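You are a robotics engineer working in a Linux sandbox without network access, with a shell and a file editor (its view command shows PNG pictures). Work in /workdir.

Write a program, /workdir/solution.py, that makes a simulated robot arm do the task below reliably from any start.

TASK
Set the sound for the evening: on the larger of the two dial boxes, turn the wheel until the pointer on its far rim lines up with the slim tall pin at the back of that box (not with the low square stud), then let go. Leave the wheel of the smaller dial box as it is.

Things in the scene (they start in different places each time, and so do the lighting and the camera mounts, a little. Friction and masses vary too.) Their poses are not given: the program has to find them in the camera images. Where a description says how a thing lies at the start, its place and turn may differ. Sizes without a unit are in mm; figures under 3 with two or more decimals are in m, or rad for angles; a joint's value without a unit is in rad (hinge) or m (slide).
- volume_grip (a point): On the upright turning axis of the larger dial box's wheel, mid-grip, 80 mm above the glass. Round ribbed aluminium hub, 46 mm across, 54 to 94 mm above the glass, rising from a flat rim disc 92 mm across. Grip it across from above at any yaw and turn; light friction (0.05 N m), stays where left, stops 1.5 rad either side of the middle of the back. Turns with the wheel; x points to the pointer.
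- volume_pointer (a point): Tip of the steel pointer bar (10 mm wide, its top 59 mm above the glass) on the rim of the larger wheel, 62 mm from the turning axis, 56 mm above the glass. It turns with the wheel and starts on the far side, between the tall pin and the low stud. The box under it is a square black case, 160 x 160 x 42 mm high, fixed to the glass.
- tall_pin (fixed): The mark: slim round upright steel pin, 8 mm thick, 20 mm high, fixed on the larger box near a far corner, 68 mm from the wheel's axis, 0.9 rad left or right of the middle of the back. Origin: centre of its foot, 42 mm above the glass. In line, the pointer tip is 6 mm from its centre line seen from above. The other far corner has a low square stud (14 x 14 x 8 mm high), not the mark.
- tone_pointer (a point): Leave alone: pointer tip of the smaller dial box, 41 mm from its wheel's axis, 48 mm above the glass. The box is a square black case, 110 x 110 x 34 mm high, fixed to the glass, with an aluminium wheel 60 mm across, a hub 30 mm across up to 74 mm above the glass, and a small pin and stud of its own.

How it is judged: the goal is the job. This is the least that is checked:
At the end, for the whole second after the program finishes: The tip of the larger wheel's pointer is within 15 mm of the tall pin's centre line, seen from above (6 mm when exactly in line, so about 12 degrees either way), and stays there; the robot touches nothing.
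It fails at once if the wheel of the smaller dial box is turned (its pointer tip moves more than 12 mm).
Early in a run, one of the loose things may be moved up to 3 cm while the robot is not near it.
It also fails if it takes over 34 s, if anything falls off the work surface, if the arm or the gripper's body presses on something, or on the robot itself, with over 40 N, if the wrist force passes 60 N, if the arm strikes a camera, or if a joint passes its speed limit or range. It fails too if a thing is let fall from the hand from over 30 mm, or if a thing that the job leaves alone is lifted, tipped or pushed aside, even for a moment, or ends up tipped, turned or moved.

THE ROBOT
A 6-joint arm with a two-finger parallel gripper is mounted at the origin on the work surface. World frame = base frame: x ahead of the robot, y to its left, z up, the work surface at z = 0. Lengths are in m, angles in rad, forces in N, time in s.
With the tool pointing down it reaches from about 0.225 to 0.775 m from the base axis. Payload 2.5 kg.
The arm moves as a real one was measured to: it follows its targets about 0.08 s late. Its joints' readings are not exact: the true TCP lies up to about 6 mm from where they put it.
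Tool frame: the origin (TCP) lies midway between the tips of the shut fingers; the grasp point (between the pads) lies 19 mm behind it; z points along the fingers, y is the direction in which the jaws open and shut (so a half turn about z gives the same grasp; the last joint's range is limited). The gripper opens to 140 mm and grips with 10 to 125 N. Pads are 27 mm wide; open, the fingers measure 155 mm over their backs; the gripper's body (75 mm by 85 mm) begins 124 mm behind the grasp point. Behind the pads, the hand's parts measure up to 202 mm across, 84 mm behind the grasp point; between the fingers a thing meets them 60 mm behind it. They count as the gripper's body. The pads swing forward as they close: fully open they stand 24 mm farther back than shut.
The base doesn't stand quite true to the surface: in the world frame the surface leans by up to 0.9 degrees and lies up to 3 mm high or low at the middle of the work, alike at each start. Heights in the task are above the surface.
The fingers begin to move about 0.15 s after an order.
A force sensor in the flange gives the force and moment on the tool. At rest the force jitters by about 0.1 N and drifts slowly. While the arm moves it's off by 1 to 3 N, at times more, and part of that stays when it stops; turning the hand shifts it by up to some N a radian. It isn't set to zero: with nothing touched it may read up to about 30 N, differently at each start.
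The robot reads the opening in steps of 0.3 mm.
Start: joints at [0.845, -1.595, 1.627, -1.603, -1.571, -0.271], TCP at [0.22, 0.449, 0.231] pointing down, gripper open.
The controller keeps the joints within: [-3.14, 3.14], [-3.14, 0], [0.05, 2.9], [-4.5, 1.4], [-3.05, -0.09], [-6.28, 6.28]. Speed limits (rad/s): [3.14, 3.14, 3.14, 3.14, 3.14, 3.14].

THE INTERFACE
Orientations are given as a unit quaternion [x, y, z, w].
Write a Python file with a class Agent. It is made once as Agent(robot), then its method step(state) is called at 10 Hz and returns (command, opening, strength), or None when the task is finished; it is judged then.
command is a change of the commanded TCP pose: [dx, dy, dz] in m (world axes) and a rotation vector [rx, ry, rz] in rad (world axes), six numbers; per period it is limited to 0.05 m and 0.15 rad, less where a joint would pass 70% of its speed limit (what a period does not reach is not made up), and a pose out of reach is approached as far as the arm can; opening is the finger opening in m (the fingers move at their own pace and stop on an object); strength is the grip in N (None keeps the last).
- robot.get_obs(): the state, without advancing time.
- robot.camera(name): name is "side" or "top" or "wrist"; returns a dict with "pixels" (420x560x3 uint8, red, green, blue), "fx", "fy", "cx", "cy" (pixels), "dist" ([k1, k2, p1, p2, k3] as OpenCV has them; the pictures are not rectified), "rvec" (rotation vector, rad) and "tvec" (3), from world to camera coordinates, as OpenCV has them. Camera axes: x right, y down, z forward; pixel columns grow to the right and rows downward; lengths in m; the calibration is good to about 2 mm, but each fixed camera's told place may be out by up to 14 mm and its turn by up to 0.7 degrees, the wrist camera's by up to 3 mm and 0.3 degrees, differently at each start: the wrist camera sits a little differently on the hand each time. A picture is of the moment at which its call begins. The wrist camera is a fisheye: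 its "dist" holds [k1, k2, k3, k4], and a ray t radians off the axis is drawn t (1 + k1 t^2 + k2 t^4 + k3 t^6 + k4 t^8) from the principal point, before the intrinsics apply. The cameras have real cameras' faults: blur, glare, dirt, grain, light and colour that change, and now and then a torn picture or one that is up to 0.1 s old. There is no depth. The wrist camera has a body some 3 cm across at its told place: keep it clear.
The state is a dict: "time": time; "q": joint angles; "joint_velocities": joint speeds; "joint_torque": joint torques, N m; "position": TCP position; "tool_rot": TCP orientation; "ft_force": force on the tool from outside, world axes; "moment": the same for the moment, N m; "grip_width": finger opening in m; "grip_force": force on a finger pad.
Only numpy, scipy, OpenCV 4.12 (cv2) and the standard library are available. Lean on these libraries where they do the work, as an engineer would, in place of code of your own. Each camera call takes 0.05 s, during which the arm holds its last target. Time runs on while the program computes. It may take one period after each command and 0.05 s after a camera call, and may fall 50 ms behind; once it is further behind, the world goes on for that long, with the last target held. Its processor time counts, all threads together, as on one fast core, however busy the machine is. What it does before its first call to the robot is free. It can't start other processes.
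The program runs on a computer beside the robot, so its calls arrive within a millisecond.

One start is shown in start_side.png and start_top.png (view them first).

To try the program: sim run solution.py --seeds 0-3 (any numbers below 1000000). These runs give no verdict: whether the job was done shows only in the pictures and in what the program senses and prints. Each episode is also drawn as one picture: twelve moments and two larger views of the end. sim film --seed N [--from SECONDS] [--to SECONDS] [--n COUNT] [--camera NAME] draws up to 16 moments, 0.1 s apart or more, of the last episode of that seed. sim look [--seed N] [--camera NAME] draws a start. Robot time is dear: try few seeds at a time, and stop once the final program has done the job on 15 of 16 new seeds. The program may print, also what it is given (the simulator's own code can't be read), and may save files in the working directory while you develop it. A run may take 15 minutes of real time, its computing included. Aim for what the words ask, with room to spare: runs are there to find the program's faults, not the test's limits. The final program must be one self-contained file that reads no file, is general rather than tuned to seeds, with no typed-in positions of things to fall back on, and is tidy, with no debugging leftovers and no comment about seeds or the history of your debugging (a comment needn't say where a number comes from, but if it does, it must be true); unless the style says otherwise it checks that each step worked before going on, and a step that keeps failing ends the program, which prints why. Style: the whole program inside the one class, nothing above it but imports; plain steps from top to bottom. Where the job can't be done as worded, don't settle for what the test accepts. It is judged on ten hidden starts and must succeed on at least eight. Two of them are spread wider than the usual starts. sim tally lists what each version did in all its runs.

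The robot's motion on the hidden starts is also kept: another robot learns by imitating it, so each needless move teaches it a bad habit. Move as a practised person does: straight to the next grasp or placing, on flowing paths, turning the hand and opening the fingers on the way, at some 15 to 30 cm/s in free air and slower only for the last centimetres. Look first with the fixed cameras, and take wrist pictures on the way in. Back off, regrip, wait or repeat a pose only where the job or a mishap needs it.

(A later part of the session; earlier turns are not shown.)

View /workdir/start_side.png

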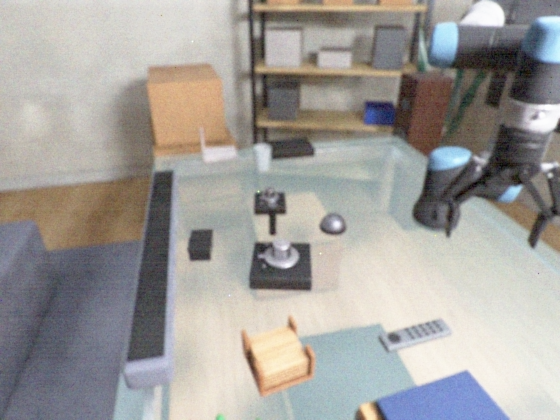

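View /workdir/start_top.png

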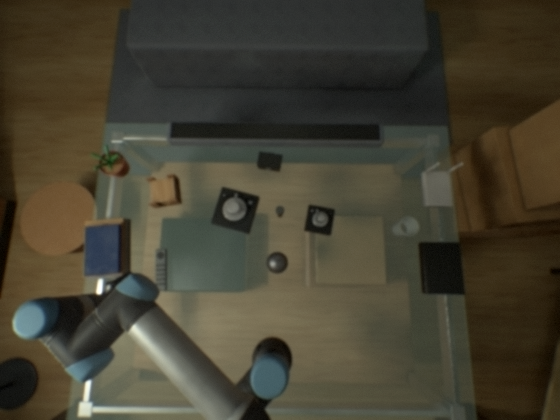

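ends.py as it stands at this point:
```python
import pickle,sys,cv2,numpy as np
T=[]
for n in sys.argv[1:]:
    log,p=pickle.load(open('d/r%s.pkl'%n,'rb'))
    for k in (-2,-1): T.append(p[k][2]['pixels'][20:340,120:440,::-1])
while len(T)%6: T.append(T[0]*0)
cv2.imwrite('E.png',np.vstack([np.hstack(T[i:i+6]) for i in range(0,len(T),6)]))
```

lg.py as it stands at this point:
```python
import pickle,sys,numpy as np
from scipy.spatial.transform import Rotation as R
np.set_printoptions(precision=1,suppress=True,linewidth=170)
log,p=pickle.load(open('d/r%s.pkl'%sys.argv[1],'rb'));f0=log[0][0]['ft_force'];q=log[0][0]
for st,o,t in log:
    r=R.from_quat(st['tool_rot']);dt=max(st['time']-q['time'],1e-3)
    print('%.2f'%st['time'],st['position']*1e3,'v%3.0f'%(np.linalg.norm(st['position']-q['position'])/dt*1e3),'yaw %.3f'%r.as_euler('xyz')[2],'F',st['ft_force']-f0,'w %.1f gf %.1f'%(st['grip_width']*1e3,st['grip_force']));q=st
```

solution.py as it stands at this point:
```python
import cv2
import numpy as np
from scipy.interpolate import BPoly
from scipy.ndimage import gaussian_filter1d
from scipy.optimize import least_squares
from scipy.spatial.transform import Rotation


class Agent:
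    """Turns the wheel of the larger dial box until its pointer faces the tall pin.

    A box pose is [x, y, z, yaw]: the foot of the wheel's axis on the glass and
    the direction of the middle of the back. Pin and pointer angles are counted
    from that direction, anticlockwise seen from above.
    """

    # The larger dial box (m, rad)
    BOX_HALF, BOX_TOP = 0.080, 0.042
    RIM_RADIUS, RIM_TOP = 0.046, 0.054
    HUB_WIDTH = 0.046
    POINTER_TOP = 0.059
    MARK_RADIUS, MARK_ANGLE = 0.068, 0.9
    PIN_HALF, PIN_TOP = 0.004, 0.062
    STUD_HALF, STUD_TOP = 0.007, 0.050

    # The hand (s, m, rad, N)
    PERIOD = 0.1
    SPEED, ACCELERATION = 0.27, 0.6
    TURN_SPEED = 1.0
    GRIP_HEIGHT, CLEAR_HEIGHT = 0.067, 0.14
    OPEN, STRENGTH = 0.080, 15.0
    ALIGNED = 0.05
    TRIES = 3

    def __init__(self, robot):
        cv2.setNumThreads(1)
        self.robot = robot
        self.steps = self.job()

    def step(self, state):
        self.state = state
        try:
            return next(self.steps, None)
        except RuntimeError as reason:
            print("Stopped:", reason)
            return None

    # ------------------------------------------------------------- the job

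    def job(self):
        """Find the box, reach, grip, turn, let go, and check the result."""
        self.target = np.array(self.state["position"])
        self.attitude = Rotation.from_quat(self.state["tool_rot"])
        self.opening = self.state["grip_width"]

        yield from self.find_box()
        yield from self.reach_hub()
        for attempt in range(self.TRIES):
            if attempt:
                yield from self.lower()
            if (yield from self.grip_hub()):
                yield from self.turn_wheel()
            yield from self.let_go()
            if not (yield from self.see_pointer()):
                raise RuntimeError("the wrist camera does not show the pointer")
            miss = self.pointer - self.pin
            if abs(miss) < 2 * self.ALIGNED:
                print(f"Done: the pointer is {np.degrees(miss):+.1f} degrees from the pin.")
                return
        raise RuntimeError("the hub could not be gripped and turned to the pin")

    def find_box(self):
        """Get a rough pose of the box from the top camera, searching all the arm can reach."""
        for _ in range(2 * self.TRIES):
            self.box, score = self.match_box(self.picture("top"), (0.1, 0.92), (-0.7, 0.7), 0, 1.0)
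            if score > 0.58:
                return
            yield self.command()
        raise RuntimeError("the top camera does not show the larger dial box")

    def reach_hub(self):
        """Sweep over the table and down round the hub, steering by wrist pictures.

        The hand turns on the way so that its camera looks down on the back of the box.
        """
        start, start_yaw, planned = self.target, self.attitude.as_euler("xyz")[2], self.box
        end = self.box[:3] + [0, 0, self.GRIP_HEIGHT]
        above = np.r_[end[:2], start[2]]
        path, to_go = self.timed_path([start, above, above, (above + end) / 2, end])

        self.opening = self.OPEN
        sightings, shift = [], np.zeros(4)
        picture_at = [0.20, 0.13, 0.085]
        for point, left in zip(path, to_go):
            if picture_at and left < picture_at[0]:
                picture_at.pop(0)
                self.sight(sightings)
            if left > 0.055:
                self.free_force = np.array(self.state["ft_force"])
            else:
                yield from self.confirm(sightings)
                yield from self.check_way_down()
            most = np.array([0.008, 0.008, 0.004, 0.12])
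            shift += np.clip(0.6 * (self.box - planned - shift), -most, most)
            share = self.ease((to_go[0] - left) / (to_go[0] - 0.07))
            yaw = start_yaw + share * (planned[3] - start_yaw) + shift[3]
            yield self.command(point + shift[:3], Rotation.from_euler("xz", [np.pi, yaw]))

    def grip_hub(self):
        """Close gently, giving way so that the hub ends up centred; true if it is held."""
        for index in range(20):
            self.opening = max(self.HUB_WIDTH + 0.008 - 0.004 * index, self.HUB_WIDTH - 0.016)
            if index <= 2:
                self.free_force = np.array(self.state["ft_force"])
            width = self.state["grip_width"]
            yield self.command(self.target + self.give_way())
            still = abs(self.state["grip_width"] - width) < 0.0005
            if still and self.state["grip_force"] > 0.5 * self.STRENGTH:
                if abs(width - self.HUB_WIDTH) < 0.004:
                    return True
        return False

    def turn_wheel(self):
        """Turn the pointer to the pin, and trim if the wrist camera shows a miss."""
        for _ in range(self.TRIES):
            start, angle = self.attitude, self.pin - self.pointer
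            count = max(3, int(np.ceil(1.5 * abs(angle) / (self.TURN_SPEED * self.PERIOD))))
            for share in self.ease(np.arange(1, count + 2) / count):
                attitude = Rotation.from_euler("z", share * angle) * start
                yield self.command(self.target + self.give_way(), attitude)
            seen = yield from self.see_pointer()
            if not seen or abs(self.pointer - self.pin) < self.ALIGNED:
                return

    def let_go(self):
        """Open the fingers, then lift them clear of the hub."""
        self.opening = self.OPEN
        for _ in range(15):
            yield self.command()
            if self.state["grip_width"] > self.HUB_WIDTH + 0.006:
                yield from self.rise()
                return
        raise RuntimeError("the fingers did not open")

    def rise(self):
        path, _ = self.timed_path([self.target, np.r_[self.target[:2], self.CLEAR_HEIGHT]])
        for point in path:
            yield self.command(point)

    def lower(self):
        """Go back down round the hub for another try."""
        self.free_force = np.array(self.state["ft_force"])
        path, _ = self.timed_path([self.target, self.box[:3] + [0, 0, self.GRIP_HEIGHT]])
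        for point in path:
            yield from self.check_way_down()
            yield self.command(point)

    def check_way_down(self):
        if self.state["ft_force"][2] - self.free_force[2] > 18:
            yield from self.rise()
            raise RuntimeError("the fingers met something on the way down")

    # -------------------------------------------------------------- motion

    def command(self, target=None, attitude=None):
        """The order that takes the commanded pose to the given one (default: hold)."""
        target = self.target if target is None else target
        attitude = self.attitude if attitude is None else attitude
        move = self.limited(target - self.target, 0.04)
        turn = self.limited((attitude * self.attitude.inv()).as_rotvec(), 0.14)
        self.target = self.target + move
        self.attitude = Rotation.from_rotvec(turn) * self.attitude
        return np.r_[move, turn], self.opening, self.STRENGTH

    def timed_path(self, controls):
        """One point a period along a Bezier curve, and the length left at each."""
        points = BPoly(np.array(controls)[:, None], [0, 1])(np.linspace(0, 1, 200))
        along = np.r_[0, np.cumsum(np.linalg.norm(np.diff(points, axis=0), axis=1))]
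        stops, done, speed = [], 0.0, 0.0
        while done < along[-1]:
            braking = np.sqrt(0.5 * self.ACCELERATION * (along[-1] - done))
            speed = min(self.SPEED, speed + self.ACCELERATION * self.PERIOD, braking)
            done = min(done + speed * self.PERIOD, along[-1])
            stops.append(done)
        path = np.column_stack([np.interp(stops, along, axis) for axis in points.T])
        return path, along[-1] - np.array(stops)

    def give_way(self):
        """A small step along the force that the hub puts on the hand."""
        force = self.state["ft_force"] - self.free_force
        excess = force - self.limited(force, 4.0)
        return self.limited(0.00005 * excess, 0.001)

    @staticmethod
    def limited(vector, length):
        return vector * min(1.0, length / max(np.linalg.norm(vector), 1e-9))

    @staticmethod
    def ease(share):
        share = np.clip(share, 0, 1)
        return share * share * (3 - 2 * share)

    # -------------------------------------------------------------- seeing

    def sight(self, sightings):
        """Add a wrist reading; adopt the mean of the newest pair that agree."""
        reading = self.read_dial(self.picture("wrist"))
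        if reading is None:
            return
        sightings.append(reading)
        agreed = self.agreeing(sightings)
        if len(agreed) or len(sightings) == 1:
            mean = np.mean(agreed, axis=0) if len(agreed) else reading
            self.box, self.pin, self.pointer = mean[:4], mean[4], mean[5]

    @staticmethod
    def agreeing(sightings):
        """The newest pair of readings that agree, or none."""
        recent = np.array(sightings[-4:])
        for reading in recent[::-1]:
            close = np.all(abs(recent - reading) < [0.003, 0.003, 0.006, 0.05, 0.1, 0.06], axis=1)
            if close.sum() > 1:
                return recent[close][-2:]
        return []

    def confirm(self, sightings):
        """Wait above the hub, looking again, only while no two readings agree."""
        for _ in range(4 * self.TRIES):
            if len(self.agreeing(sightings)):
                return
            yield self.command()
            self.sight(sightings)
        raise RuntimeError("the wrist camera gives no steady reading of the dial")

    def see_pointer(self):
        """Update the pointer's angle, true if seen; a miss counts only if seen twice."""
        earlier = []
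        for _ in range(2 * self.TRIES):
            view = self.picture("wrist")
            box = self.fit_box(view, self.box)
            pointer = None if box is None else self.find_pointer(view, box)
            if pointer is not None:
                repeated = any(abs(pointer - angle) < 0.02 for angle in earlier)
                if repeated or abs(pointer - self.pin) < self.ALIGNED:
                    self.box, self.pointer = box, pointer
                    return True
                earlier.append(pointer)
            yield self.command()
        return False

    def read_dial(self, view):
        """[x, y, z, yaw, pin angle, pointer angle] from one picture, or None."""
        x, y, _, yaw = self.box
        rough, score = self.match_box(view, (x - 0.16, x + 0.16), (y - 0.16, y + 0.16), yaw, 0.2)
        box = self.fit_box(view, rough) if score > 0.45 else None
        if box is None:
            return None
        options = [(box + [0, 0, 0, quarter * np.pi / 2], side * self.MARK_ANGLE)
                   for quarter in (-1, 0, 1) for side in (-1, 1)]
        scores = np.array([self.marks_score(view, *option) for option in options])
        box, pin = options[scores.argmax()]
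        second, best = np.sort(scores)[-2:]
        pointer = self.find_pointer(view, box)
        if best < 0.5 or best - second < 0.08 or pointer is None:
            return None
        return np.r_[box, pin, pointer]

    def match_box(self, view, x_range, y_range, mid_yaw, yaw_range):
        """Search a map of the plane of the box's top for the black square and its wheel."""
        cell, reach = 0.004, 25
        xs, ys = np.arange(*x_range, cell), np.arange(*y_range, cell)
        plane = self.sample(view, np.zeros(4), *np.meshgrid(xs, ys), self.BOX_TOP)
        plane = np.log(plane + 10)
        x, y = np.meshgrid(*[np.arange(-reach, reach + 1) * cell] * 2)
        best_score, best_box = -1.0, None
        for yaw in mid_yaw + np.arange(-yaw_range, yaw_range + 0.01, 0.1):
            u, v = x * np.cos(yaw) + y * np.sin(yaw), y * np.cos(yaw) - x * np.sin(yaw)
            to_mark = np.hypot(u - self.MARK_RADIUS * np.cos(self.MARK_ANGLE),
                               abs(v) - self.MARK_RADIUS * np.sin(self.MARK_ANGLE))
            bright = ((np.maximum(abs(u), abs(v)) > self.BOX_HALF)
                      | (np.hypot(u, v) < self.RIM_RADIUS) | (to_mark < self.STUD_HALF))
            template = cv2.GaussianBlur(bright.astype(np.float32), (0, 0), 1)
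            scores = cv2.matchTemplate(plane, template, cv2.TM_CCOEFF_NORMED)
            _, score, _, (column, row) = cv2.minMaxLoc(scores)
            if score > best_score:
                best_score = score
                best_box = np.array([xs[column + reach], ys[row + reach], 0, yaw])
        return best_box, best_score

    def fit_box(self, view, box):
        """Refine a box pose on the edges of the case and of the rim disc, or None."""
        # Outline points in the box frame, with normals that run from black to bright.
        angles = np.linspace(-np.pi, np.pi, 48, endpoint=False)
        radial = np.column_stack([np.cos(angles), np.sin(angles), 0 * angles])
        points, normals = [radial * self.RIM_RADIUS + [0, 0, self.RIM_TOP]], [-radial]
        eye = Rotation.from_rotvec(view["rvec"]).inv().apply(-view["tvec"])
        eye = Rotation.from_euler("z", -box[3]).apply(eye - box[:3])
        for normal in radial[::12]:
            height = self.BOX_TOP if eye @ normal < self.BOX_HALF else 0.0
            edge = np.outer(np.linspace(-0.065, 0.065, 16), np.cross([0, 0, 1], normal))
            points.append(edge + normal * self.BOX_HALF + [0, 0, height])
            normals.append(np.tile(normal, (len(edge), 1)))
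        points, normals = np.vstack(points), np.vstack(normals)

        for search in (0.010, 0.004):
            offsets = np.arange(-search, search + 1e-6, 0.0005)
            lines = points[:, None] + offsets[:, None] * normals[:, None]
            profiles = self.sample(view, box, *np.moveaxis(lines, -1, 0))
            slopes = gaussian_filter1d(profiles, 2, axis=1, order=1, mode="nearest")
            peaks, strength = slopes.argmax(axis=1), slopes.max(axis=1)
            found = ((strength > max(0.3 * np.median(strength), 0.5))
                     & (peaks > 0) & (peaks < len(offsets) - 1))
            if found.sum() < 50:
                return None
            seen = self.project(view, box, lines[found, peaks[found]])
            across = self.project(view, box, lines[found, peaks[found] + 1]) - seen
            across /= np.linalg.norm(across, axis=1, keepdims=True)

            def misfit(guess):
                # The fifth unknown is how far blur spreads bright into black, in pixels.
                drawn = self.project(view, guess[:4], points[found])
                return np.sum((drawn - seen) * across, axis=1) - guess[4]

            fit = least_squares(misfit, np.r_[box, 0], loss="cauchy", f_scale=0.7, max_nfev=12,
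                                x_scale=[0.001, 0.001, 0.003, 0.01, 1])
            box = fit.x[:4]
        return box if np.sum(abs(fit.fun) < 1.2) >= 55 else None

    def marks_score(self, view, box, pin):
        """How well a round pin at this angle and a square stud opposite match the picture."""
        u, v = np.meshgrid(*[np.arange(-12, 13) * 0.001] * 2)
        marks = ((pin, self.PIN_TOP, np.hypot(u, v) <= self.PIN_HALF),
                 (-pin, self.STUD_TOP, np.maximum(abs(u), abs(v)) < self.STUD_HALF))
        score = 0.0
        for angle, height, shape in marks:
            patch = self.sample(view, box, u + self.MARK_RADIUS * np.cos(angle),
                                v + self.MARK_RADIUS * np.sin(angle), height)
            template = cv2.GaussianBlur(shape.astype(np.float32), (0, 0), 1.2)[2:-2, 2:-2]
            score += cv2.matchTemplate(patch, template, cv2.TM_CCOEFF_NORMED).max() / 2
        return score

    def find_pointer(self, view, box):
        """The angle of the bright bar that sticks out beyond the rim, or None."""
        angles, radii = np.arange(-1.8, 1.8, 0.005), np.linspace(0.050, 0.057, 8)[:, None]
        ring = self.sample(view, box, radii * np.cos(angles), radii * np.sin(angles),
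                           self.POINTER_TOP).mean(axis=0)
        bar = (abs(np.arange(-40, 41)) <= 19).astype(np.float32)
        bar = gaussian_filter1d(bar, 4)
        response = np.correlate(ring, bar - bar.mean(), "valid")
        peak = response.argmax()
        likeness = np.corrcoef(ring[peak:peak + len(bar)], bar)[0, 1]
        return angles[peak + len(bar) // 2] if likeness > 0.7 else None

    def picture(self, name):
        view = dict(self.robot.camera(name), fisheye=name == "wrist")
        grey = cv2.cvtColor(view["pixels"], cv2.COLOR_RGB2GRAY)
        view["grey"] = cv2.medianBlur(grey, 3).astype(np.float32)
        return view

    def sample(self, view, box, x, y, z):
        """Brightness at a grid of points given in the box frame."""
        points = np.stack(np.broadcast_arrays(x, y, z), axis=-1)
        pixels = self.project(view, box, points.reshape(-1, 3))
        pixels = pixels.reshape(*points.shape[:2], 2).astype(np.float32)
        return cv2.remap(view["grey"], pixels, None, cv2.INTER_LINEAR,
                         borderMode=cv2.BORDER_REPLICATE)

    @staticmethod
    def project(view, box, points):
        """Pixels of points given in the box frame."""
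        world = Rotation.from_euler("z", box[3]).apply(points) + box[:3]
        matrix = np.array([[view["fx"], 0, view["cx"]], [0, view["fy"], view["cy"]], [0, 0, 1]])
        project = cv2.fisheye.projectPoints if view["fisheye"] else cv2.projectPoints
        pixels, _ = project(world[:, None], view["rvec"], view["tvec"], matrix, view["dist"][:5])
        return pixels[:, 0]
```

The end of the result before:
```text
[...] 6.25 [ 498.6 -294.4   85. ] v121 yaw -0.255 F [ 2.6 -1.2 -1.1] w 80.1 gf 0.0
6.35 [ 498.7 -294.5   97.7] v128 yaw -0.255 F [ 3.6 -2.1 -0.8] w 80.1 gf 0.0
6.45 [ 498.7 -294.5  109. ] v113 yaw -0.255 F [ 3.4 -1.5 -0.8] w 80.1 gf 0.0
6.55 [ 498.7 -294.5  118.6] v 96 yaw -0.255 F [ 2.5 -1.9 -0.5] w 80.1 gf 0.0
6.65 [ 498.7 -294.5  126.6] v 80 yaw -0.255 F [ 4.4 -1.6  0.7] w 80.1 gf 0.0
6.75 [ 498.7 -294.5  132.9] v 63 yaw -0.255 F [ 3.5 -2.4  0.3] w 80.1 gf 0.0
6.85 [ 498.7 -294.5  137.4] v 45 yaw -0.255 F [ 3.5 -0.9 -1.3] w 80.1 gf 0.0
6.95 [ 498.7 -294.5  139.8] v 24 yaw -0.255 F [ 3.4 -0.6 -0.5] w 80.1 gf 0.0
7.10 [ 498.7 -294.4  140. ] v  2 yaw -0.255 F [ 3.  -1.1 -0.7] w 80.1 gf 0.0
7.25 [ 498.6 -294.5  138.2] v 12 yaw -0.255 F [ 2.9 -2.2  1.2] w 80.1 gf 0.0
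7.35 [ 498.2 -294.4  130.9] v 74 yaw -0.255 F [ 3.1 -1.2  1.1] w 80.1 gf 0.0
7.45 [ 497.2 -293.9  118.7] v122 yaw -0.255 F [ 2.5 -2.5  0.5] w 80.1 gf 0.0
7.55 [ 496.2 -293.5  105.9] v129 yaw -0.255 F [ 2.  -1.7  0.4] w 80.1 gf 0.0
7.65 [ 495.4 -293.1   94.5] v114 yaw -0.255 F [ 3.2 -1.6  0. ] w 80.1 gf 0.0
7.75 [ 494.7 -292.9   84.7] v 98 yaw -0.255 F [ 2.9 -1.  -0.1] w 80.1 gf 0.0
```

```bash
cd /workdir; python3 - <<'E'
s=open('solution.py').read()
a=s.index('            if left > 0.055:'); b=s.index('    def grip_hub')
s=s[:a]+'''            near_hub = left < 0.055
            if near_hub:
                yield from self.confirm(sightings)
                yield from self.check_way_down()
            else:
                self.free_force = np.array(self.state["ft_force"])
            share = self.ease((to_go[0] - left) / (to_go[0] - 0.07))
            yaw = start_yaw + share * (planned[3] - start_yaw)
            # Corrections blend in on the move, but must be complete before passing the hub's top.
            while True:
                shift += np.clip(0.6 * (self.box - planned - shift), -most_shift, most_shift)
                attitude = Rotation.from_euler("xz", [np.pi, yaw + shift[3]])
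                yield self.command(point + shift[:3], attitude)
                if not near_hub or np.all(abs(self.box - planned - shift) < most_shift / 2):
                    break

'''+s[b:]
s=s.replace('''        picture_at = [0.20''','''        most_shift = np.array([0.007, 0.007, 0.004, 0.12])
        picture_at = [0.20''').replace("ACCELERATION = 0.27","ACCELERATION = 0.26")
open('solution.py','w').write(s)
E
cat solution.py dbg_tail.py > dbg.py; sim run dbg.py --seeds 100-107 | tee o1.txt | grep -v picture:; python3 ends.py $(grep ' id ' o1.txt | awk '{print $2}')
```

View /workdir/E.png

```text
seed 100: ran (7.4 s)
  peaks (forces smoothed over 0.04 s; joint_speed as a share of its limit): {'wrist_N': 3.74, 'joint_speed': 0.3}
  printed:
    read 1.05 [ 0.4879  0.3349 -0.0024  0.0377  0.9     0.005 ]
    read 1.4 [ 0.4869  0.3348 -0.0029  0.0415  0.9     0.015 ]
    read 1.65 [ 0.4863  0.3346 -0.0019  0.0412  0.9     0.02  ]
    err 4.8 True 0.015
    err 6.05 True 0.02
    Done: the pointer is +1.1 degrees from the pin.
    id 20523
seed 101: ran (8.9 s)
  peaks (forces smoothed over 0.04 s; joint_speed as a share of its limit): {'wrist_N': 18.1, 'joint_speed': 0.3}
  printed:
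    read 2.25 None
    read 2.6 None
    read 2.85 None
    read 3.2 [ 4.493e-01 -1.374e-01  6.000e-04 -1.359e-01 -9.000e-01  6.500e-02]
    read 3.35 [ 0.4507 -0.1373  0.0011 -0.1424 -0.9     0.07  ]
    err 6.4 True -0.03
    err 7.55 True -0.035
    Done: the pointer is -2.0 degrees from the pin.
    id 18314
seed 102: ran (7.9 s)
  peaks (forces smoothed over 0.04 s; joint_speed as a share of its limit): {'wrist_N': 10.2, 'joint_speed': 0.31}
  printed:
    read 1.15 [ 0.5218  0.3252 -0.0057 -0.0921 -0.9     0.28  ]
    read 1.5 [ 0.5208  0.3239 -0.0051 -0.0896 -0.9     0.29  ]
    read 1.75 [ 0.5204  0.3232 -0.0048 -0.0846 -0.9     0.295 ]
    err 5.3 True 0.005
    err 6.55 True -0.01
    Done: the pointer is -0.6 degrees from the pin.
    id 17565
seed 103: ran (9.6 s)
  peaks (forces smoothed over 0.04 s; joint_speed as a share of its limit): {'wrist_N': 30.76, 'joint_speed': 0.31}
  printed:
    read 3.05 [ 0.5062 -0.3685  0.0023  0.2315  0.9    -0.175 ]
    read 3.4 [ 0.5034 -0.369  -0.0014  0.2379  0.9    -0.225 ]
    read 3.65 [ 0.5021 -0.369  -0.0027  0.2397  0.9    -0.225 ]
    err 7.1 True -0.025
    err 8.25 True -0.02
    Done: the pointer is -1.1 degrees from the pin.
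    id 4162
seed 104: ran (7.6 s)
  peaks (forces smoothed over 0.04 s; joint_speed as a share of its limit): {'wrist_N': 6.14, 'joint_speed': 0.31}
  printed:
    read 1.25 [ 0.5565  0.2598 -0.0019 -0.1789  0.9    -0.03  ]
    read 1.6 [ 0.5556  0.2593 -0.0023 -0.1721  0.9    -0.02  ]
    read 1.95 [ 5.552e-01  2.583e-01 -5.000e-04 -1.705e-01  9.000e-01 -5.000e-03]
    err 5.1 True 0.01
    err 6.25 True 0.015
    Done: the pointer is +0.9 degrees from the pin.
    id 3383
seed 105: ran (7.5 s)
  peaks (forces smoothed over 0.04 s; joint_speed as a share of its limit): {'wrist_N': 14.57, 'joint_speed': 0.3}
  printed:
    read 1.25 [ 0.4833  0.1998 -0.004   0.1357 -0.9    -0.01  ]
    read 1.6 [ 0.4815  0.1989 -0.002   0.1336 -0.9    -0.005 ]
    read 1.85 [ 0.4809  0.1982 -0.0019  0.1376 -0.9    -0.    ]
    err 5.0 True 0.01
    err 6.15 True 0.005
    Done: the pointer is +0.3 degrees from the pin.
    id 7269
seed 106: ran (8.6 s)
  peaks (forces smoothed over 0.04 s; joint_speed as a share of its limit): {'wrist_N': 7.0, 'joint_speed': 0.3}
  printed:
    read 2.75 [ 0.5978 -0.2075  0.0047 -0.161  -0.9    -0.285 ]
    read 3.1 [ 0.5963 -0.2085  0.0038 -0.1605 -0.9    -0.27  ]
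    read 3.35 [ 0.595  -0.2089  0.0017 -0.163  -0.9    -0.26  ]
    err 6.1 True -0.01
    err 7.25 True -0.015
    Done: the pointer is -0.9 degrees from the pin.
    id 1706
seed 107: ran (7.65 s)
  peaks (forces smoothed over 0.04 s; joint_speed as a share of its limit): {'wrist_N': 7.38, 'joint_speed': 0.28}
  printed:
    read 1.25 [ 0.5045  0.2578 -0.0043  0.2633  0.9     0.275 ]
    read 1.6 [ 0.5032  0.2564 -0.0038  0.2611  0.9     0.295 ]
    read 1.85 [ 0.503   0.2557 -0.0034  0.2662  0.9     0.3   ]
    err 5.05 True 0.01
    err 6.3 True 0.01
    Done: the pointer is +0.6 degrees from the pin.
    id 1775
8 run
```

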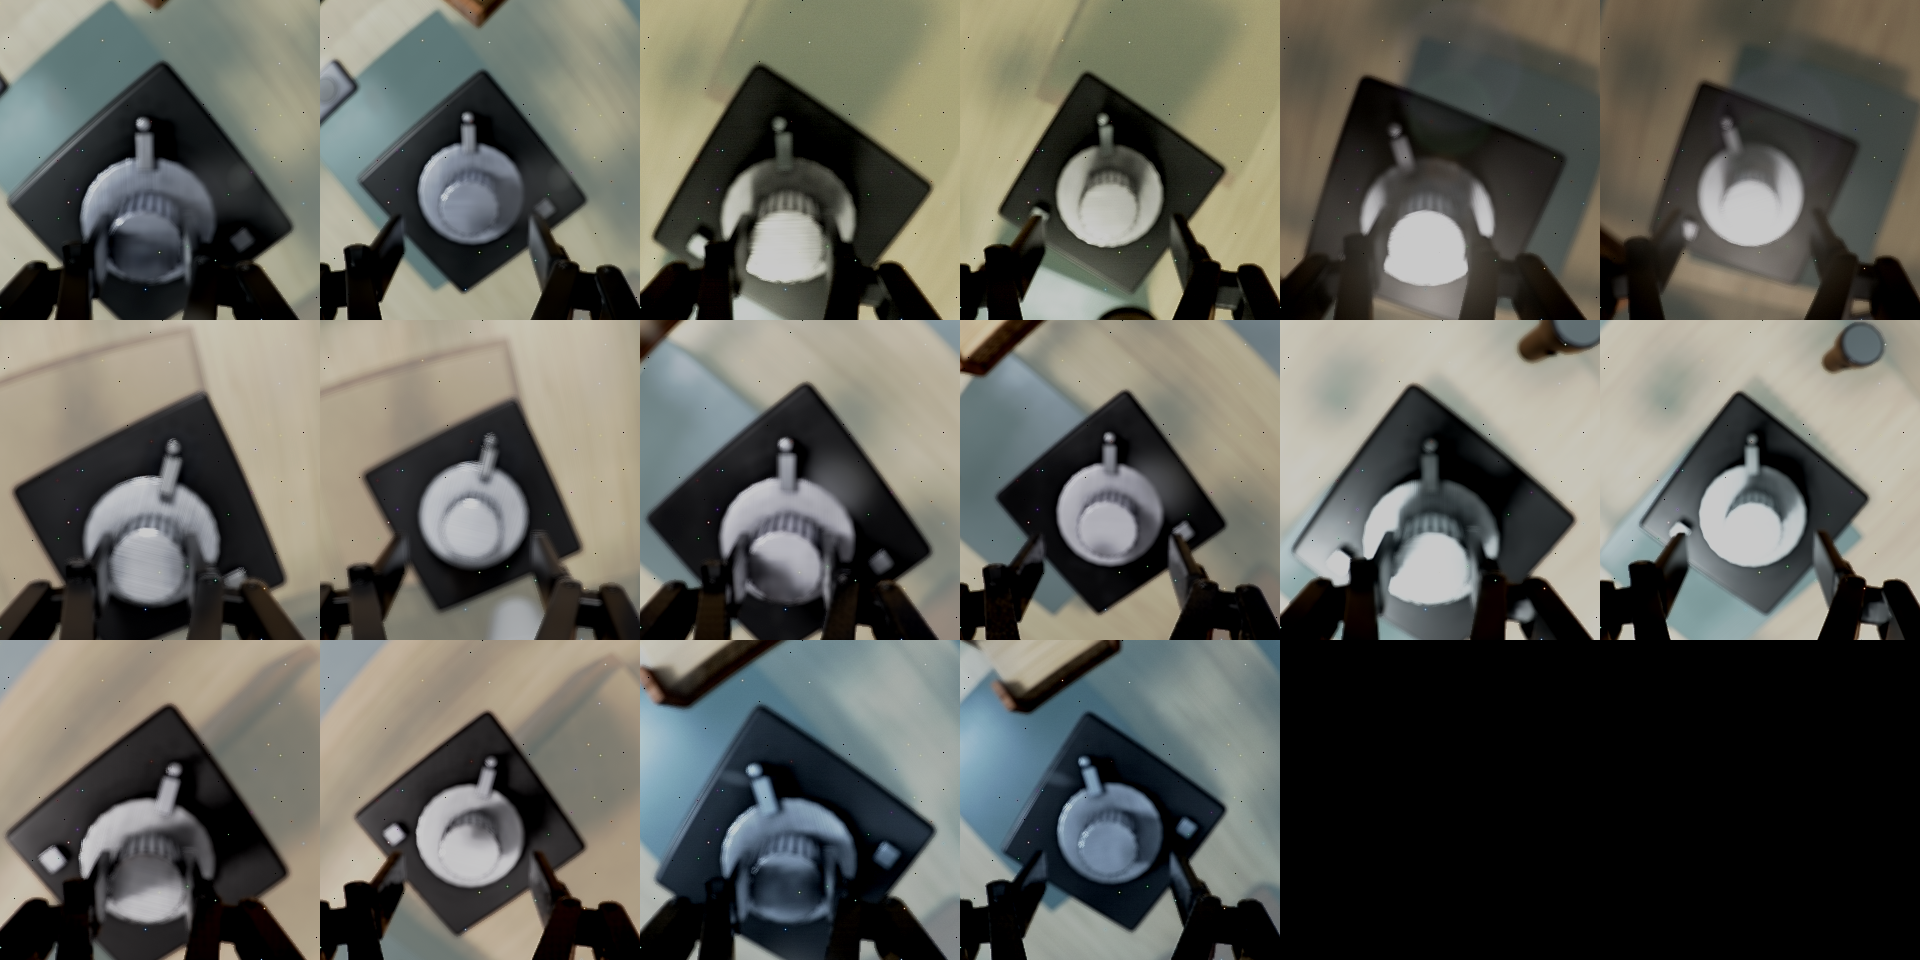

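```bash
cd /workdir; python3 lg.py 4162 | sed -n 40,75p; cat > off2.py <<'E'
import pickle,sys,glob,cv2,numpy as np
from solution import Agent
np.set_printoptions(precision=3,suppress=True,linewidth=170)
class Rb:
    def camera(s,n): return s.c
r=Rb();a=Agent(r)
for n in sys.argv[1:]:
    log,p=pickle.load(open('d/r%s.pkl'%n,'rb'));T=[]
    for t,name,cam,box in p[1:-2]:
        r.c=cam;v=a.picture(name);x,y,_,yaw=box
        rough,score=a.match_box(v,(x-.16,x+.16),(y-.16,y+.16),yaw,.2);b=a.fit_box(v,rough)
        print(n,round(t,2),rough,round(score,2),b,*(() if b is None else (np.array([a.marks_score(v,b+[0,0,0,q*np.pi/2],s*.9) for q in(-1,0,1) for s in(-1,1)]),a.find_pointer(v,b))))
        T.append(cam['pixels'][...,::-1])
    cv2.imwrite('E.png',np.hstack(T[:4]))
E
python3 off2.py 4162 18314
```

View /workdir/E.png

```text
4.10 [ 502.7 -368.4  111.8] v137 yaw 0.238 F [-0.9 -0.8 -0.1] w 80.1 gf 0.0
4.20 [ 502.7 -368.8   99.9] v119 yaw 0.239 F [-1.2 -2.1  0.6] w 80.1 gf 0.0
4.30 [ 502.7 -368.9   89.7] v102 yaw 0.239 F [-1.4 -1.  -0.4] w 80.1 gf 0.0
4.40 [ 502.7 -368.9   81.1] v 85 yaw 0.239 F [-0.9 -2.1  0.2] w 80.1 gf 0.0
4.50 [ 502.7 -368.9   74.2] v 70 yaw 0.239 F [-0.3 -1.9 -0.9] w 80.1 gf 0.0
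4.60 [ 502.7 -368.9   69. ] v 52 yaw 0.239 F [-1.2 -1.3  0.1] w 80.1 gf 0.0
4.70 [ 502.7 -368.9   65.9] v 31 yaw 0.239 F [-0.4 -1.7 -0.5] w 80.1 gf 0.0
4.80 [ 502.7 -368.9   65. ] v  9 yaw 0.239 F [-0.7 -1.3 -0.4] w 80.1 gf 0.0
4.90 [ 502.7 -369.    64.9] v  1 yaw 0.239 F [-0.6 -1.4 -0.3] w 70.1 gf 0.0
5.00 [ 502.7 -367.8   65.1] v 12 yaw 0.239 F [-7.  16.5 15.9] w 50.6 gf 8.9
5.10 [ 502.7 -366.4   65.5] v 14 yaw 0.240 F [-9.5 22.2 20.2] w 47.3 gf 13.0
5.20 [ 502.5 -365.4   65.8] v 11 yaw 0.240 F [-4.9 17.7  9.8] w 45.6 gf 14.0
5.30 [ 502.4 -365.1   66. ] v  3 yaw 0.240 F [ 0.1 11.6  0.5] w 45.3 gf 14.7
5.40 [ 502.3 -365.    66.1] v  2 yaw 0.244 F [ 1.5  7.2 -4.1] w 45.3 gf 15.1
5.50 [ 502.3 -364.9   66. ] v  1 yaw 0.261 F [ 2.   5.2 -4.1] w 45.3 gf 15.1
5.60 [ 502.3 -364.8   66. ] v  1 yaw 0.297 F [ 1.5  4.2 -3.4] w 45.3 gf 15.2
5.70 [ 502.3 -364.8   66. ] v  1 yaw 0.350 F [ 0.2  5.5 -1.5] w 45.3 gf 15.4
5.80 [ 502.3 -364.7   66. ] v  1 yaw 0.417 F [-0.2  3.9 -2. ] w 45.3 gf 15.6
5.90 [ 502.3 -364.7   66. ] v  1 yaw 0.496 F [-0.5  4.7 -1.9] w 45.3 gf 15.8
6.00 [ 502.3 -364.6   66. ] v  1 yaw 0.585 F [ 0.   4.6 -2.3] w 45.3 gf 16.0
6.10 [ 502.3 -364.5   66. ] v  1 yaw 0.679 F [-0.1  4.6 -1.5] w 45.3 gf 16.2
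6.20 [ 502.3 -364.5   66. ] v  1 yaw 0.777 F [-1.7  5.5 -0.7] w 45.3 gf 16.4
6.30 [ 502.2 -364.4   66. ] v  1 yaw 0.875 F [-1.7  4.7 -1.4] w 45.3 gf 16.5
6.40 [ 502.2 -364.3   66. ] v  1 yaw 0.972 F [-0.8  4.3 -1. ] w 45.3 gf 16.5
6.50 [ 502.1 -364.3   66. ] v  1 yaw 1.063 F [-1.2  4.1 -1.3] w 45.3 gf 16.6
6.60 [ 502.1 -364.3   66. ] v  1 yaw 1.147 F [-3.3  3.1 -1.4] w 45.3 gf 16.6
6.70 [ 502.  -364.2   65.9] v  1 yaw 1.221 F [-2.6  3.  -0.8] w 45.3 gf 16.5
6.80 [ 502.  -364.2   66. ] v  0 yaw 1.282 F [-2.8  3.8  0.1] w 45.3 gf 16.4
6.90 [ 501.9 -364.2   66. ] v  1 yaw 1.327 F [-2.5  3.5 -0.9] w 45.3 gf 16.3
7.00 [ 501.9 -364.2   66. ] v  0 yaw 1.353 F [-1.7  3.2 -1.5] w 45.3 gf 16.3
7.10 [ 501.9 -364.1   66. ] v  0 yaw 1.363 F [-2.  3. -1.] w 45.3 gf 16.2
7.25 [ 501.9 -364.2   66. ] v  0 yaw 1.364 F [-1.7  2.8 -0.9] w 45.3 gf 16.2
7.35 [ 502.  -364.4   66. ] v  2 yaw 1.364 F [ 1.  -0.4 -0.2] w 55.3 gf 0.0
7.45 [ 501.9 -364.3   67.9] v 19 yaw 1.364 F [ 0.9  0.5 -1. ] w 78.7 gf 0.0
7.55 [ 501.9 -364.3   75.3] v 74 yaw 1.364 F [-0.5  0.  -0.2] w 80.1 gf 0.0
7.65 [ 502.1 -364.5   87.3] v120 yaw 1.364 F [-0.2 -0.4 -0.3] w 80.1 gf 0.0
4162 3.05 [ 0.504 -0.368  0.     0.2  ] 0.86 [ 0.506 -0.368  0.002  0.231] [0.095 0.2   0.695 0.887 0.119 0.092] -0.17500000000003468
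4162 3.4 [ 0.502 -0.368  0.     0.231] 0.78 [ 0.503 -0.369 -0.001  0.238] [0.079 0.158 0.669 0.964 0.405 0.317] -0.22500000000003362
4162 3.65 [ 0.501 -0.369  0.     0.235] 0.75 [ 0.502 -0.369 -0.003  0.24 ] [0.091 0.109 0.619 0.957 0.235 0.221] -0.22500000000003362
18314 2.25 [ 0.452 -0.14   0.    -0.1  ] 0.84 [ 0.452 -0.138  0.    -0.141] [0.216 0.275 0.765 0.708 0.142 0.11 ] 0.05999999999996031
18314 2.6 [ 0.452 -0.136  0.    -0.2  ] 0.82 [ 0.452 -0.137  0.001 -0.144] [0.275 0.21  0.831 0.797 0.017 0.037] 0.039999999999960734
18314 2.85 [ 0.448 -0.14   0.    -0.1  ] 0.77 [ 0.451 -0.137 -0.    -0.118] [0.334 0.353 0.854 0.798 0.104 0.017] 0.03499999999996084
18314 3.2 [ 0.452 -0.136  0.    -0.1  ] 0.66 [ 0.449 -0.137  0.001 -0.136] [ 0.145  0.124  0.909  0.779  0.091 -0.011] 0.0649999999999602
18314 3.35 [ 0.449 -0.137  0.    -0.136] 0.66 [ 0.451 -0.137  0.001 -0.142] [0.214 0.169 0.924 0.753 0.09  0.124] 0.0699999999999601
```

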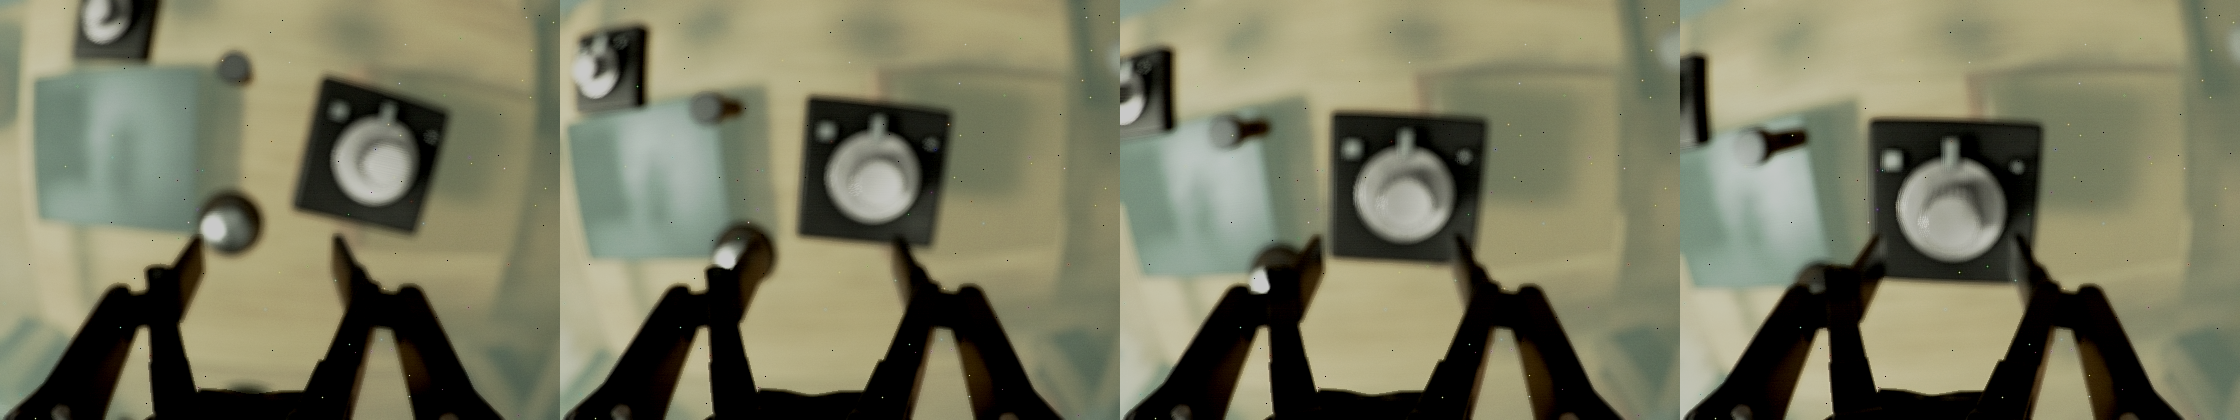

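```bash
cd /workdir; cat > off3.py <<'E'
import pickle,sys,glob,cv2,numpy as np
from solution import Agent
np.set_printoptions(precision=2,suppress=True,linewidth=170)
class Rb:
    def camera(s,n): return s.c
r=Rb();a=Agent(r)
def feats(v,b,pin):
    u,w=np.meshgrid(*[np.arange(-12,13)*0.001]*2);o=[]
    for ang,h in((pin,.062),(-pin,.05)):
        p=a.sample(v,b,u+.068*np.cos(ang),w+.068*np.sin(ang),h);p=cv2.GaussianBlur(p,(0,0),1)
        p=p-np.percentile(p,20);ins=np.hypot(u,w)<.011
        o.append([np.clip(p[ins],0,None).sum(),(p[ins]>p[ins].max()/2).sum()])
    return np.log(np.array(o[1])/o[0])
sets=[]
for f in sorted(glob.glob('d/w*.pkl')):
    c,log=pickle.load(open(f,'rb'));sets.append((f,[(cam,np.array([c[0],c[1],0,c[2]])) for st,cam in log]))
for f in sorted(glob.glob('d/r*.pkl')):
    log,p=pickle.load(open(f,'rb'));sets.append((f,[(c,b) for t,n,c,b in p[1:4]]))
for f,L in sets:
    rows=[]
    for cam,box in L:
        r.c=cam;v=a.picture('wrist');x,y,_,yaw=box
        rough,score=a.match_box(v,(x-.16,x+.16),(y-.16,y+.16),yaw,.2);b=a.fit_box(v,rough)
        if b is None: print('nofit');continue
        rows.append([a.marks_score(v,b,.9)-a.marks_score(v,b,-.9),*((feats(v,b,.9)-feats(v,b,-.9))/2)])
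    rows=np.array(rows);rows*=np.sign(rows[:,0].sum());print(f,*rows.T)
E
python3 off3.py
```

```text
d/w20235.pkl [0.36 0.39 0.29 0.27 0.27 0.28 0.29 0.3 ] [0.9  0.85 0.88 1.01 1.12 1.05 1.07 1.09] [0.51 1.1  1.13 1.22 1.23 1.23 1.26 1.28]
d/w2416.pkl [0.19 0.25 0.23 0.23 0.23 0.26 0.32 0.33] [1.18 1.21 1.4  1.69 1.51 1.58 1.54 1.49] [0.89 0.5  0.68 0.94 1.   1.18 1.35 1.46]
d/w3716.pkl [0.23 0.18 0.06 0.14 0.09 0.26 0.17 0.34] [0.38 1.16 1.32 1.39 0.92 1.03 0.88 0.96] [-0.02  0.33  0.35  0.29  0.4   0.59  0.73  1.  ]
d/w673.pkl [0.44 0.36 0.33 0.29 0.26 0.26 0.28 0.28] [0.67 0.68 0.72 0.87 1.1  1.13 1.14 1.15] [1.04 1.12 1.22 1.15 1.17 1.15 1.17 1.18]
d/w8047.pkl [0.24 0.22 0.17 0.34 0.38 0.38 0.4  0.43] [0.94 1.13 1.25 1.2  1.19 1.11 1.03 1.06] [0.68 0.81 0.94 1.34 1.32 1.34 1.29 1.34]
d/w8970.pkl [0.29 0.23 0.25 0.24 0.3  0.29 0.25 0.31] [0.77 0.93 0.96 0.79 0.73 0.71 0.7  0.65] [0.92 0.97 1.01 0.9  0.85 0.8  0.7  0.74]
d/r1706.pkl [0.11 0.1  0.17] [0.85 1.12 1.36] [0.13 0.63 1.  ]
d/r17565.pkl [0.34 0.29 0.32] [0.64 1.6  1.76] [1.34 1.33 1.31]
d/r1775.pkl [0.22 0.27 0.25] [0.87 0.75 0.63] [1.08 1.21 1.09]
d/r18314.pkl [0.06 0.03 0.06] [0.72 0.81 0.83] [-0.15  0.2   0.37]
d/r20235.pkl [0.34 0.27 0.28] [0.85 1.06 1.08] [1.1  1.19 1.25]
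d/r20523.pkl [0.24 0.29 0.33] [0.92 0.74 0.54] [1.22 1.29 1.25]
d/r2416.pkl [0.16 0.21 0.23] [1.34 1.72 1.5 ] [0.78 0.78 1.03]
d/r3383.pkl [0.3  0.3  0.33] [1.03 1.13 0.57] [1.25 1.45 1.45]
d/r3716.pkl [0.08 0.14 0.21] [1.39 1.22 1.25] [0.33 0.35 0.47]
d/r4162.pkl [0.19 0.3  0.34] [0.66 1.34 1.39] [0.47 1.4  1.36]
d/r673.pkl [0.33 0.28 0.24] [0.69 0.82 0.88] [1.11 1.17 1.11]
d/r7269.pkl [0.44 0.29 0.32] [1.41 1.37 1.49] [1.22 1.32 1.47]
d/r8970.pkl [0.27 0.24 0.24] [0.96 0.94 0.88] [1.04 1.   0.92]
```

```bash
cd /workdir; python3 - <<'E'
s=open('solution.py').read()
s=s.replace('''        """How well a round pin at this angle and a square stud opposite match the picture."""''','''        """How well a round pin at this angle and a square stud opposite match the picture.

        Blur hides their shapes, so it also counts that the broader stud sends back more light.
        """''')
s=s.replace('''        score = 0.0
        for angle, height''','''        likeness, light = [], []
        for angle, height''')
s=s.replace('''            score += cv2.matchTemplate(patch, template, cv2.TM_CCOEFF_NORMED).max() / 2
        return score
''','''            likeness.append(cv2.matchTemplate(patch, template, cv2.TM_CCOEFF_NORMED).max())
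            excess = patch[np.hypot(u, v) < 0.011] - np.percentile(patch, 20)
            light.append(np.maximum(excess, 0).sum() + 1)
        return np.mean(likeness) + 0.1 * np.clip(np.log(light[1] / light[0]), -1.2, 1.2)
''')
s=s.replace("0.080, 15.0","0.080, 11.0").replace("best - second < 0.08","best - second < 0.1")
s=s.replace('''    def rise(self):
''','''    def rise(self):
        """Lift the fingers straight up, clear of the hub."""
''').replace('''    def check_way_down(self):
''','''    def check_way_down(self):
        """Back off and stop if something pushes the descending hand up."""
''').replace('''    def picture(self, name):
''','''    def picture(self, name):
        """A camera's view, with a grey copy cleaned of specks."""
''')
s=s.replace('''            if index <= 2:
''','''            if index <= 2:  # The fingers start late, so nothing is touched yet.
''')
open('solution.py','w').write(s)
E
python3 off2.py 18314 3716 1706 | cut -c1-170; sim run solution.py --seeds 200-207 | grep -v "printed"
```

```text
18314 2.25 [ 0.452 -0.14   0.    -0.1  ] 0.84 [ 0.452 -0.138  0.    -0.141] [0.249 0.187 0.845 0.648 0.022 0.23 ] 0.05999999999996031
18314 2.6 [ 0.452 -0.136  0.    -0.2  ] 0.82 [ 0.452 -0.137  0.001 -0.144] [ 0.182  0.284  0.91   0.719 -0.103  0.157] 0.039999999999960734
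18314 2.85 [ 0.448 -0.14   0.    -0.1  ] 0.77 [ 0.451 -0.137 -0.    -0.118] [ 0.274  0.4    0.935  0.715 -0.016  0.137] 0.03499999999996084
18314 3.2 [ 0.452 -0.136  0.    -0.1  ] 0.66 [ 0.449 -0.137  0.001 -0.136] [ 0.179  0.08   1.028  0.682 -0.029  0.109] 0.0649999999999602
18314 3.35 [ 0.449 -0.137  0.    -0.136] 0.66 [ 0.451 -0.137  0.001 -0.142] [ 0.265  0.115  1.043  0.645 -0.03   0.244] 0.0699999999999601
3716 2.75 [ 0.496 -0.296  0.    -0.6  ] 0.91 [ 0.496 -0.295 -0.004 -0.609] [ 0.064 -0.16   0.621  0.946 -0.174  0.099] 0.2099999999999571
3716 3.1 [ 0.492 -0.295  0.    -0.609] 0.89 [ 0.492 -0.294 -0.004 -0.61 ] [ 0.29   0.171  0.592  0.966  0.129 -0.09 ] 0.23999999999995647
3716 3.35 [ 0.492 -0.295  0.    -0.609] 0.87 [ 0.491 -0.295 -0.004 -0.61 ] [ 0.207  0.205  0.488  0.94   0.187 -0.002] 0.24999999999995626
3716 5.7 [ 0.492 -0.294  0.    -0.61 ] 0.62 [ 0.492 -0.293 -0.004 -0.606] [-0.047  0.31   0.569  1.06  -0.004  0.273] 0.5549999999999498
3716 6.95 [ 0.493 -0.294  0.    -0.605] 0.73 [ 0.493 -0.292 -0.005 -0.607] [ 0.297  0.142  0.635  1.043  0.181 -0.062] 0.5549999999999498
3716 7.1 [ 0.493 -0.294  0.    -0.605] 0.73 [ 0.493 -0.292 -0.005 -0.603] [ 0.244  0.113  0.639  1.047  0.176 -0.074] 0.5499999999999499
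1706 2.75 [ 0.596 -0.208  0.    -0.2  ] 0.88 [ 0.598 -0.207  0.005 -0.161] [0.145 0.117 0.908 0.621 0.003 0.137] -0.28500000000003234
1706 3.1 [ 0.594 -0.207  0.    -0.161] 0.84 [ 0.596 -0.209  0.004 -0.161] [0.296 0.244 1.022 0.699 0.065 0.231] -0.27000000000003266
1706 3.35 [ 0.593 -0.212  0.    -0.161] 0.78 [ 0.595 -0.209  0.002 -0.163] [0.022 0.079 1.059 0.646 0.15  0.308] -0.26000000000003287
seed 200: ran (8.5 s)
  peaks (forces smoothed over 0.04 s; joint_speed as a share of its limit): {'wrist_N': 15.74, 'joint_speed': 0.3}
    Done: the pointer is +1.1 degrees from the pin.
seed 201: ran (7.9 s)
  peaks (forces smoothed over 0.04 s; joint_speed as a share of its limit): {'wrist_N': 5.23, 'joint_speed': 0.31}
    Done: the pointer is +1.1 degrees from the pin.
seed 202: ran (7.7 s)
  peaks (forces smoothed over 0.04 s; joint_speed as a share of its limit): {'wrist_N': 9.1, 'joint_speed': 0.3}
    Done: the pointer is -0.0 degrees from the pin.
seed 203: ran (7.4 s)
  peaks (forces smoothed over 0.04 s; joint_speed as a share of its limit): {'wrist_N': 8.55, 'joint_speed': 0.32}
    Done: the pointer is +1.1 degrees from the pin.
seed 204: ran (8.3 s)
  peaks (forces smoothed over 0.04 s; joint_speed as a share of its limit): {'wrist_N': 10.28, 'joint_speed': 0.3}
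    Done: the pointer is +1.4 degrees from the pin.
seed 205: ran (7.6 s)
  peaks (forces smoothed over 0.04 s; joint_speed as a share of its limit): {'wrist_N': 17.26, 'joint_speed': 0.29}
    Done: the pointer is -0.0 degrees from the pin.
seed 206: ran (7.7 s)
  peaks (forces smoothed over 0.04 s; joint_speed as a share of its limit): {'wrist_N': 7.4, 'joint_speed': 0.3}
    Done: the pointer is +0.9 degrees from the pin.
seed 207: ran (7.6 s)
  peaks (forces smoothed over 0.04 s; joint_speed as a share of its limit): {'wrist_N': 16.64, 'joint_speed': 0.29}
    Done: the pointer is -0.0 degrees from the pin.
seed 200 drawn, picture: /workdir/pics/film_41_200.png
seed 201 drawn, picture: /workdir/pics/film_41_201.png
seed 202 drawn, picture: /workdir/pics/film_41_202.png
seed 203 drawn, picture: /workdir/pics/film_41_203.png
seed 204 drawn, picture: /workdir/pics/film_41_204.png
seed 205 drawn, picture: /workdir/pics/film_41_205.png
seed 206 drawn, picture: /workdir/pics/film_41_206.png
seed 207 drawn, picture: /workdir/pics/film_41_207.png
8 run
```

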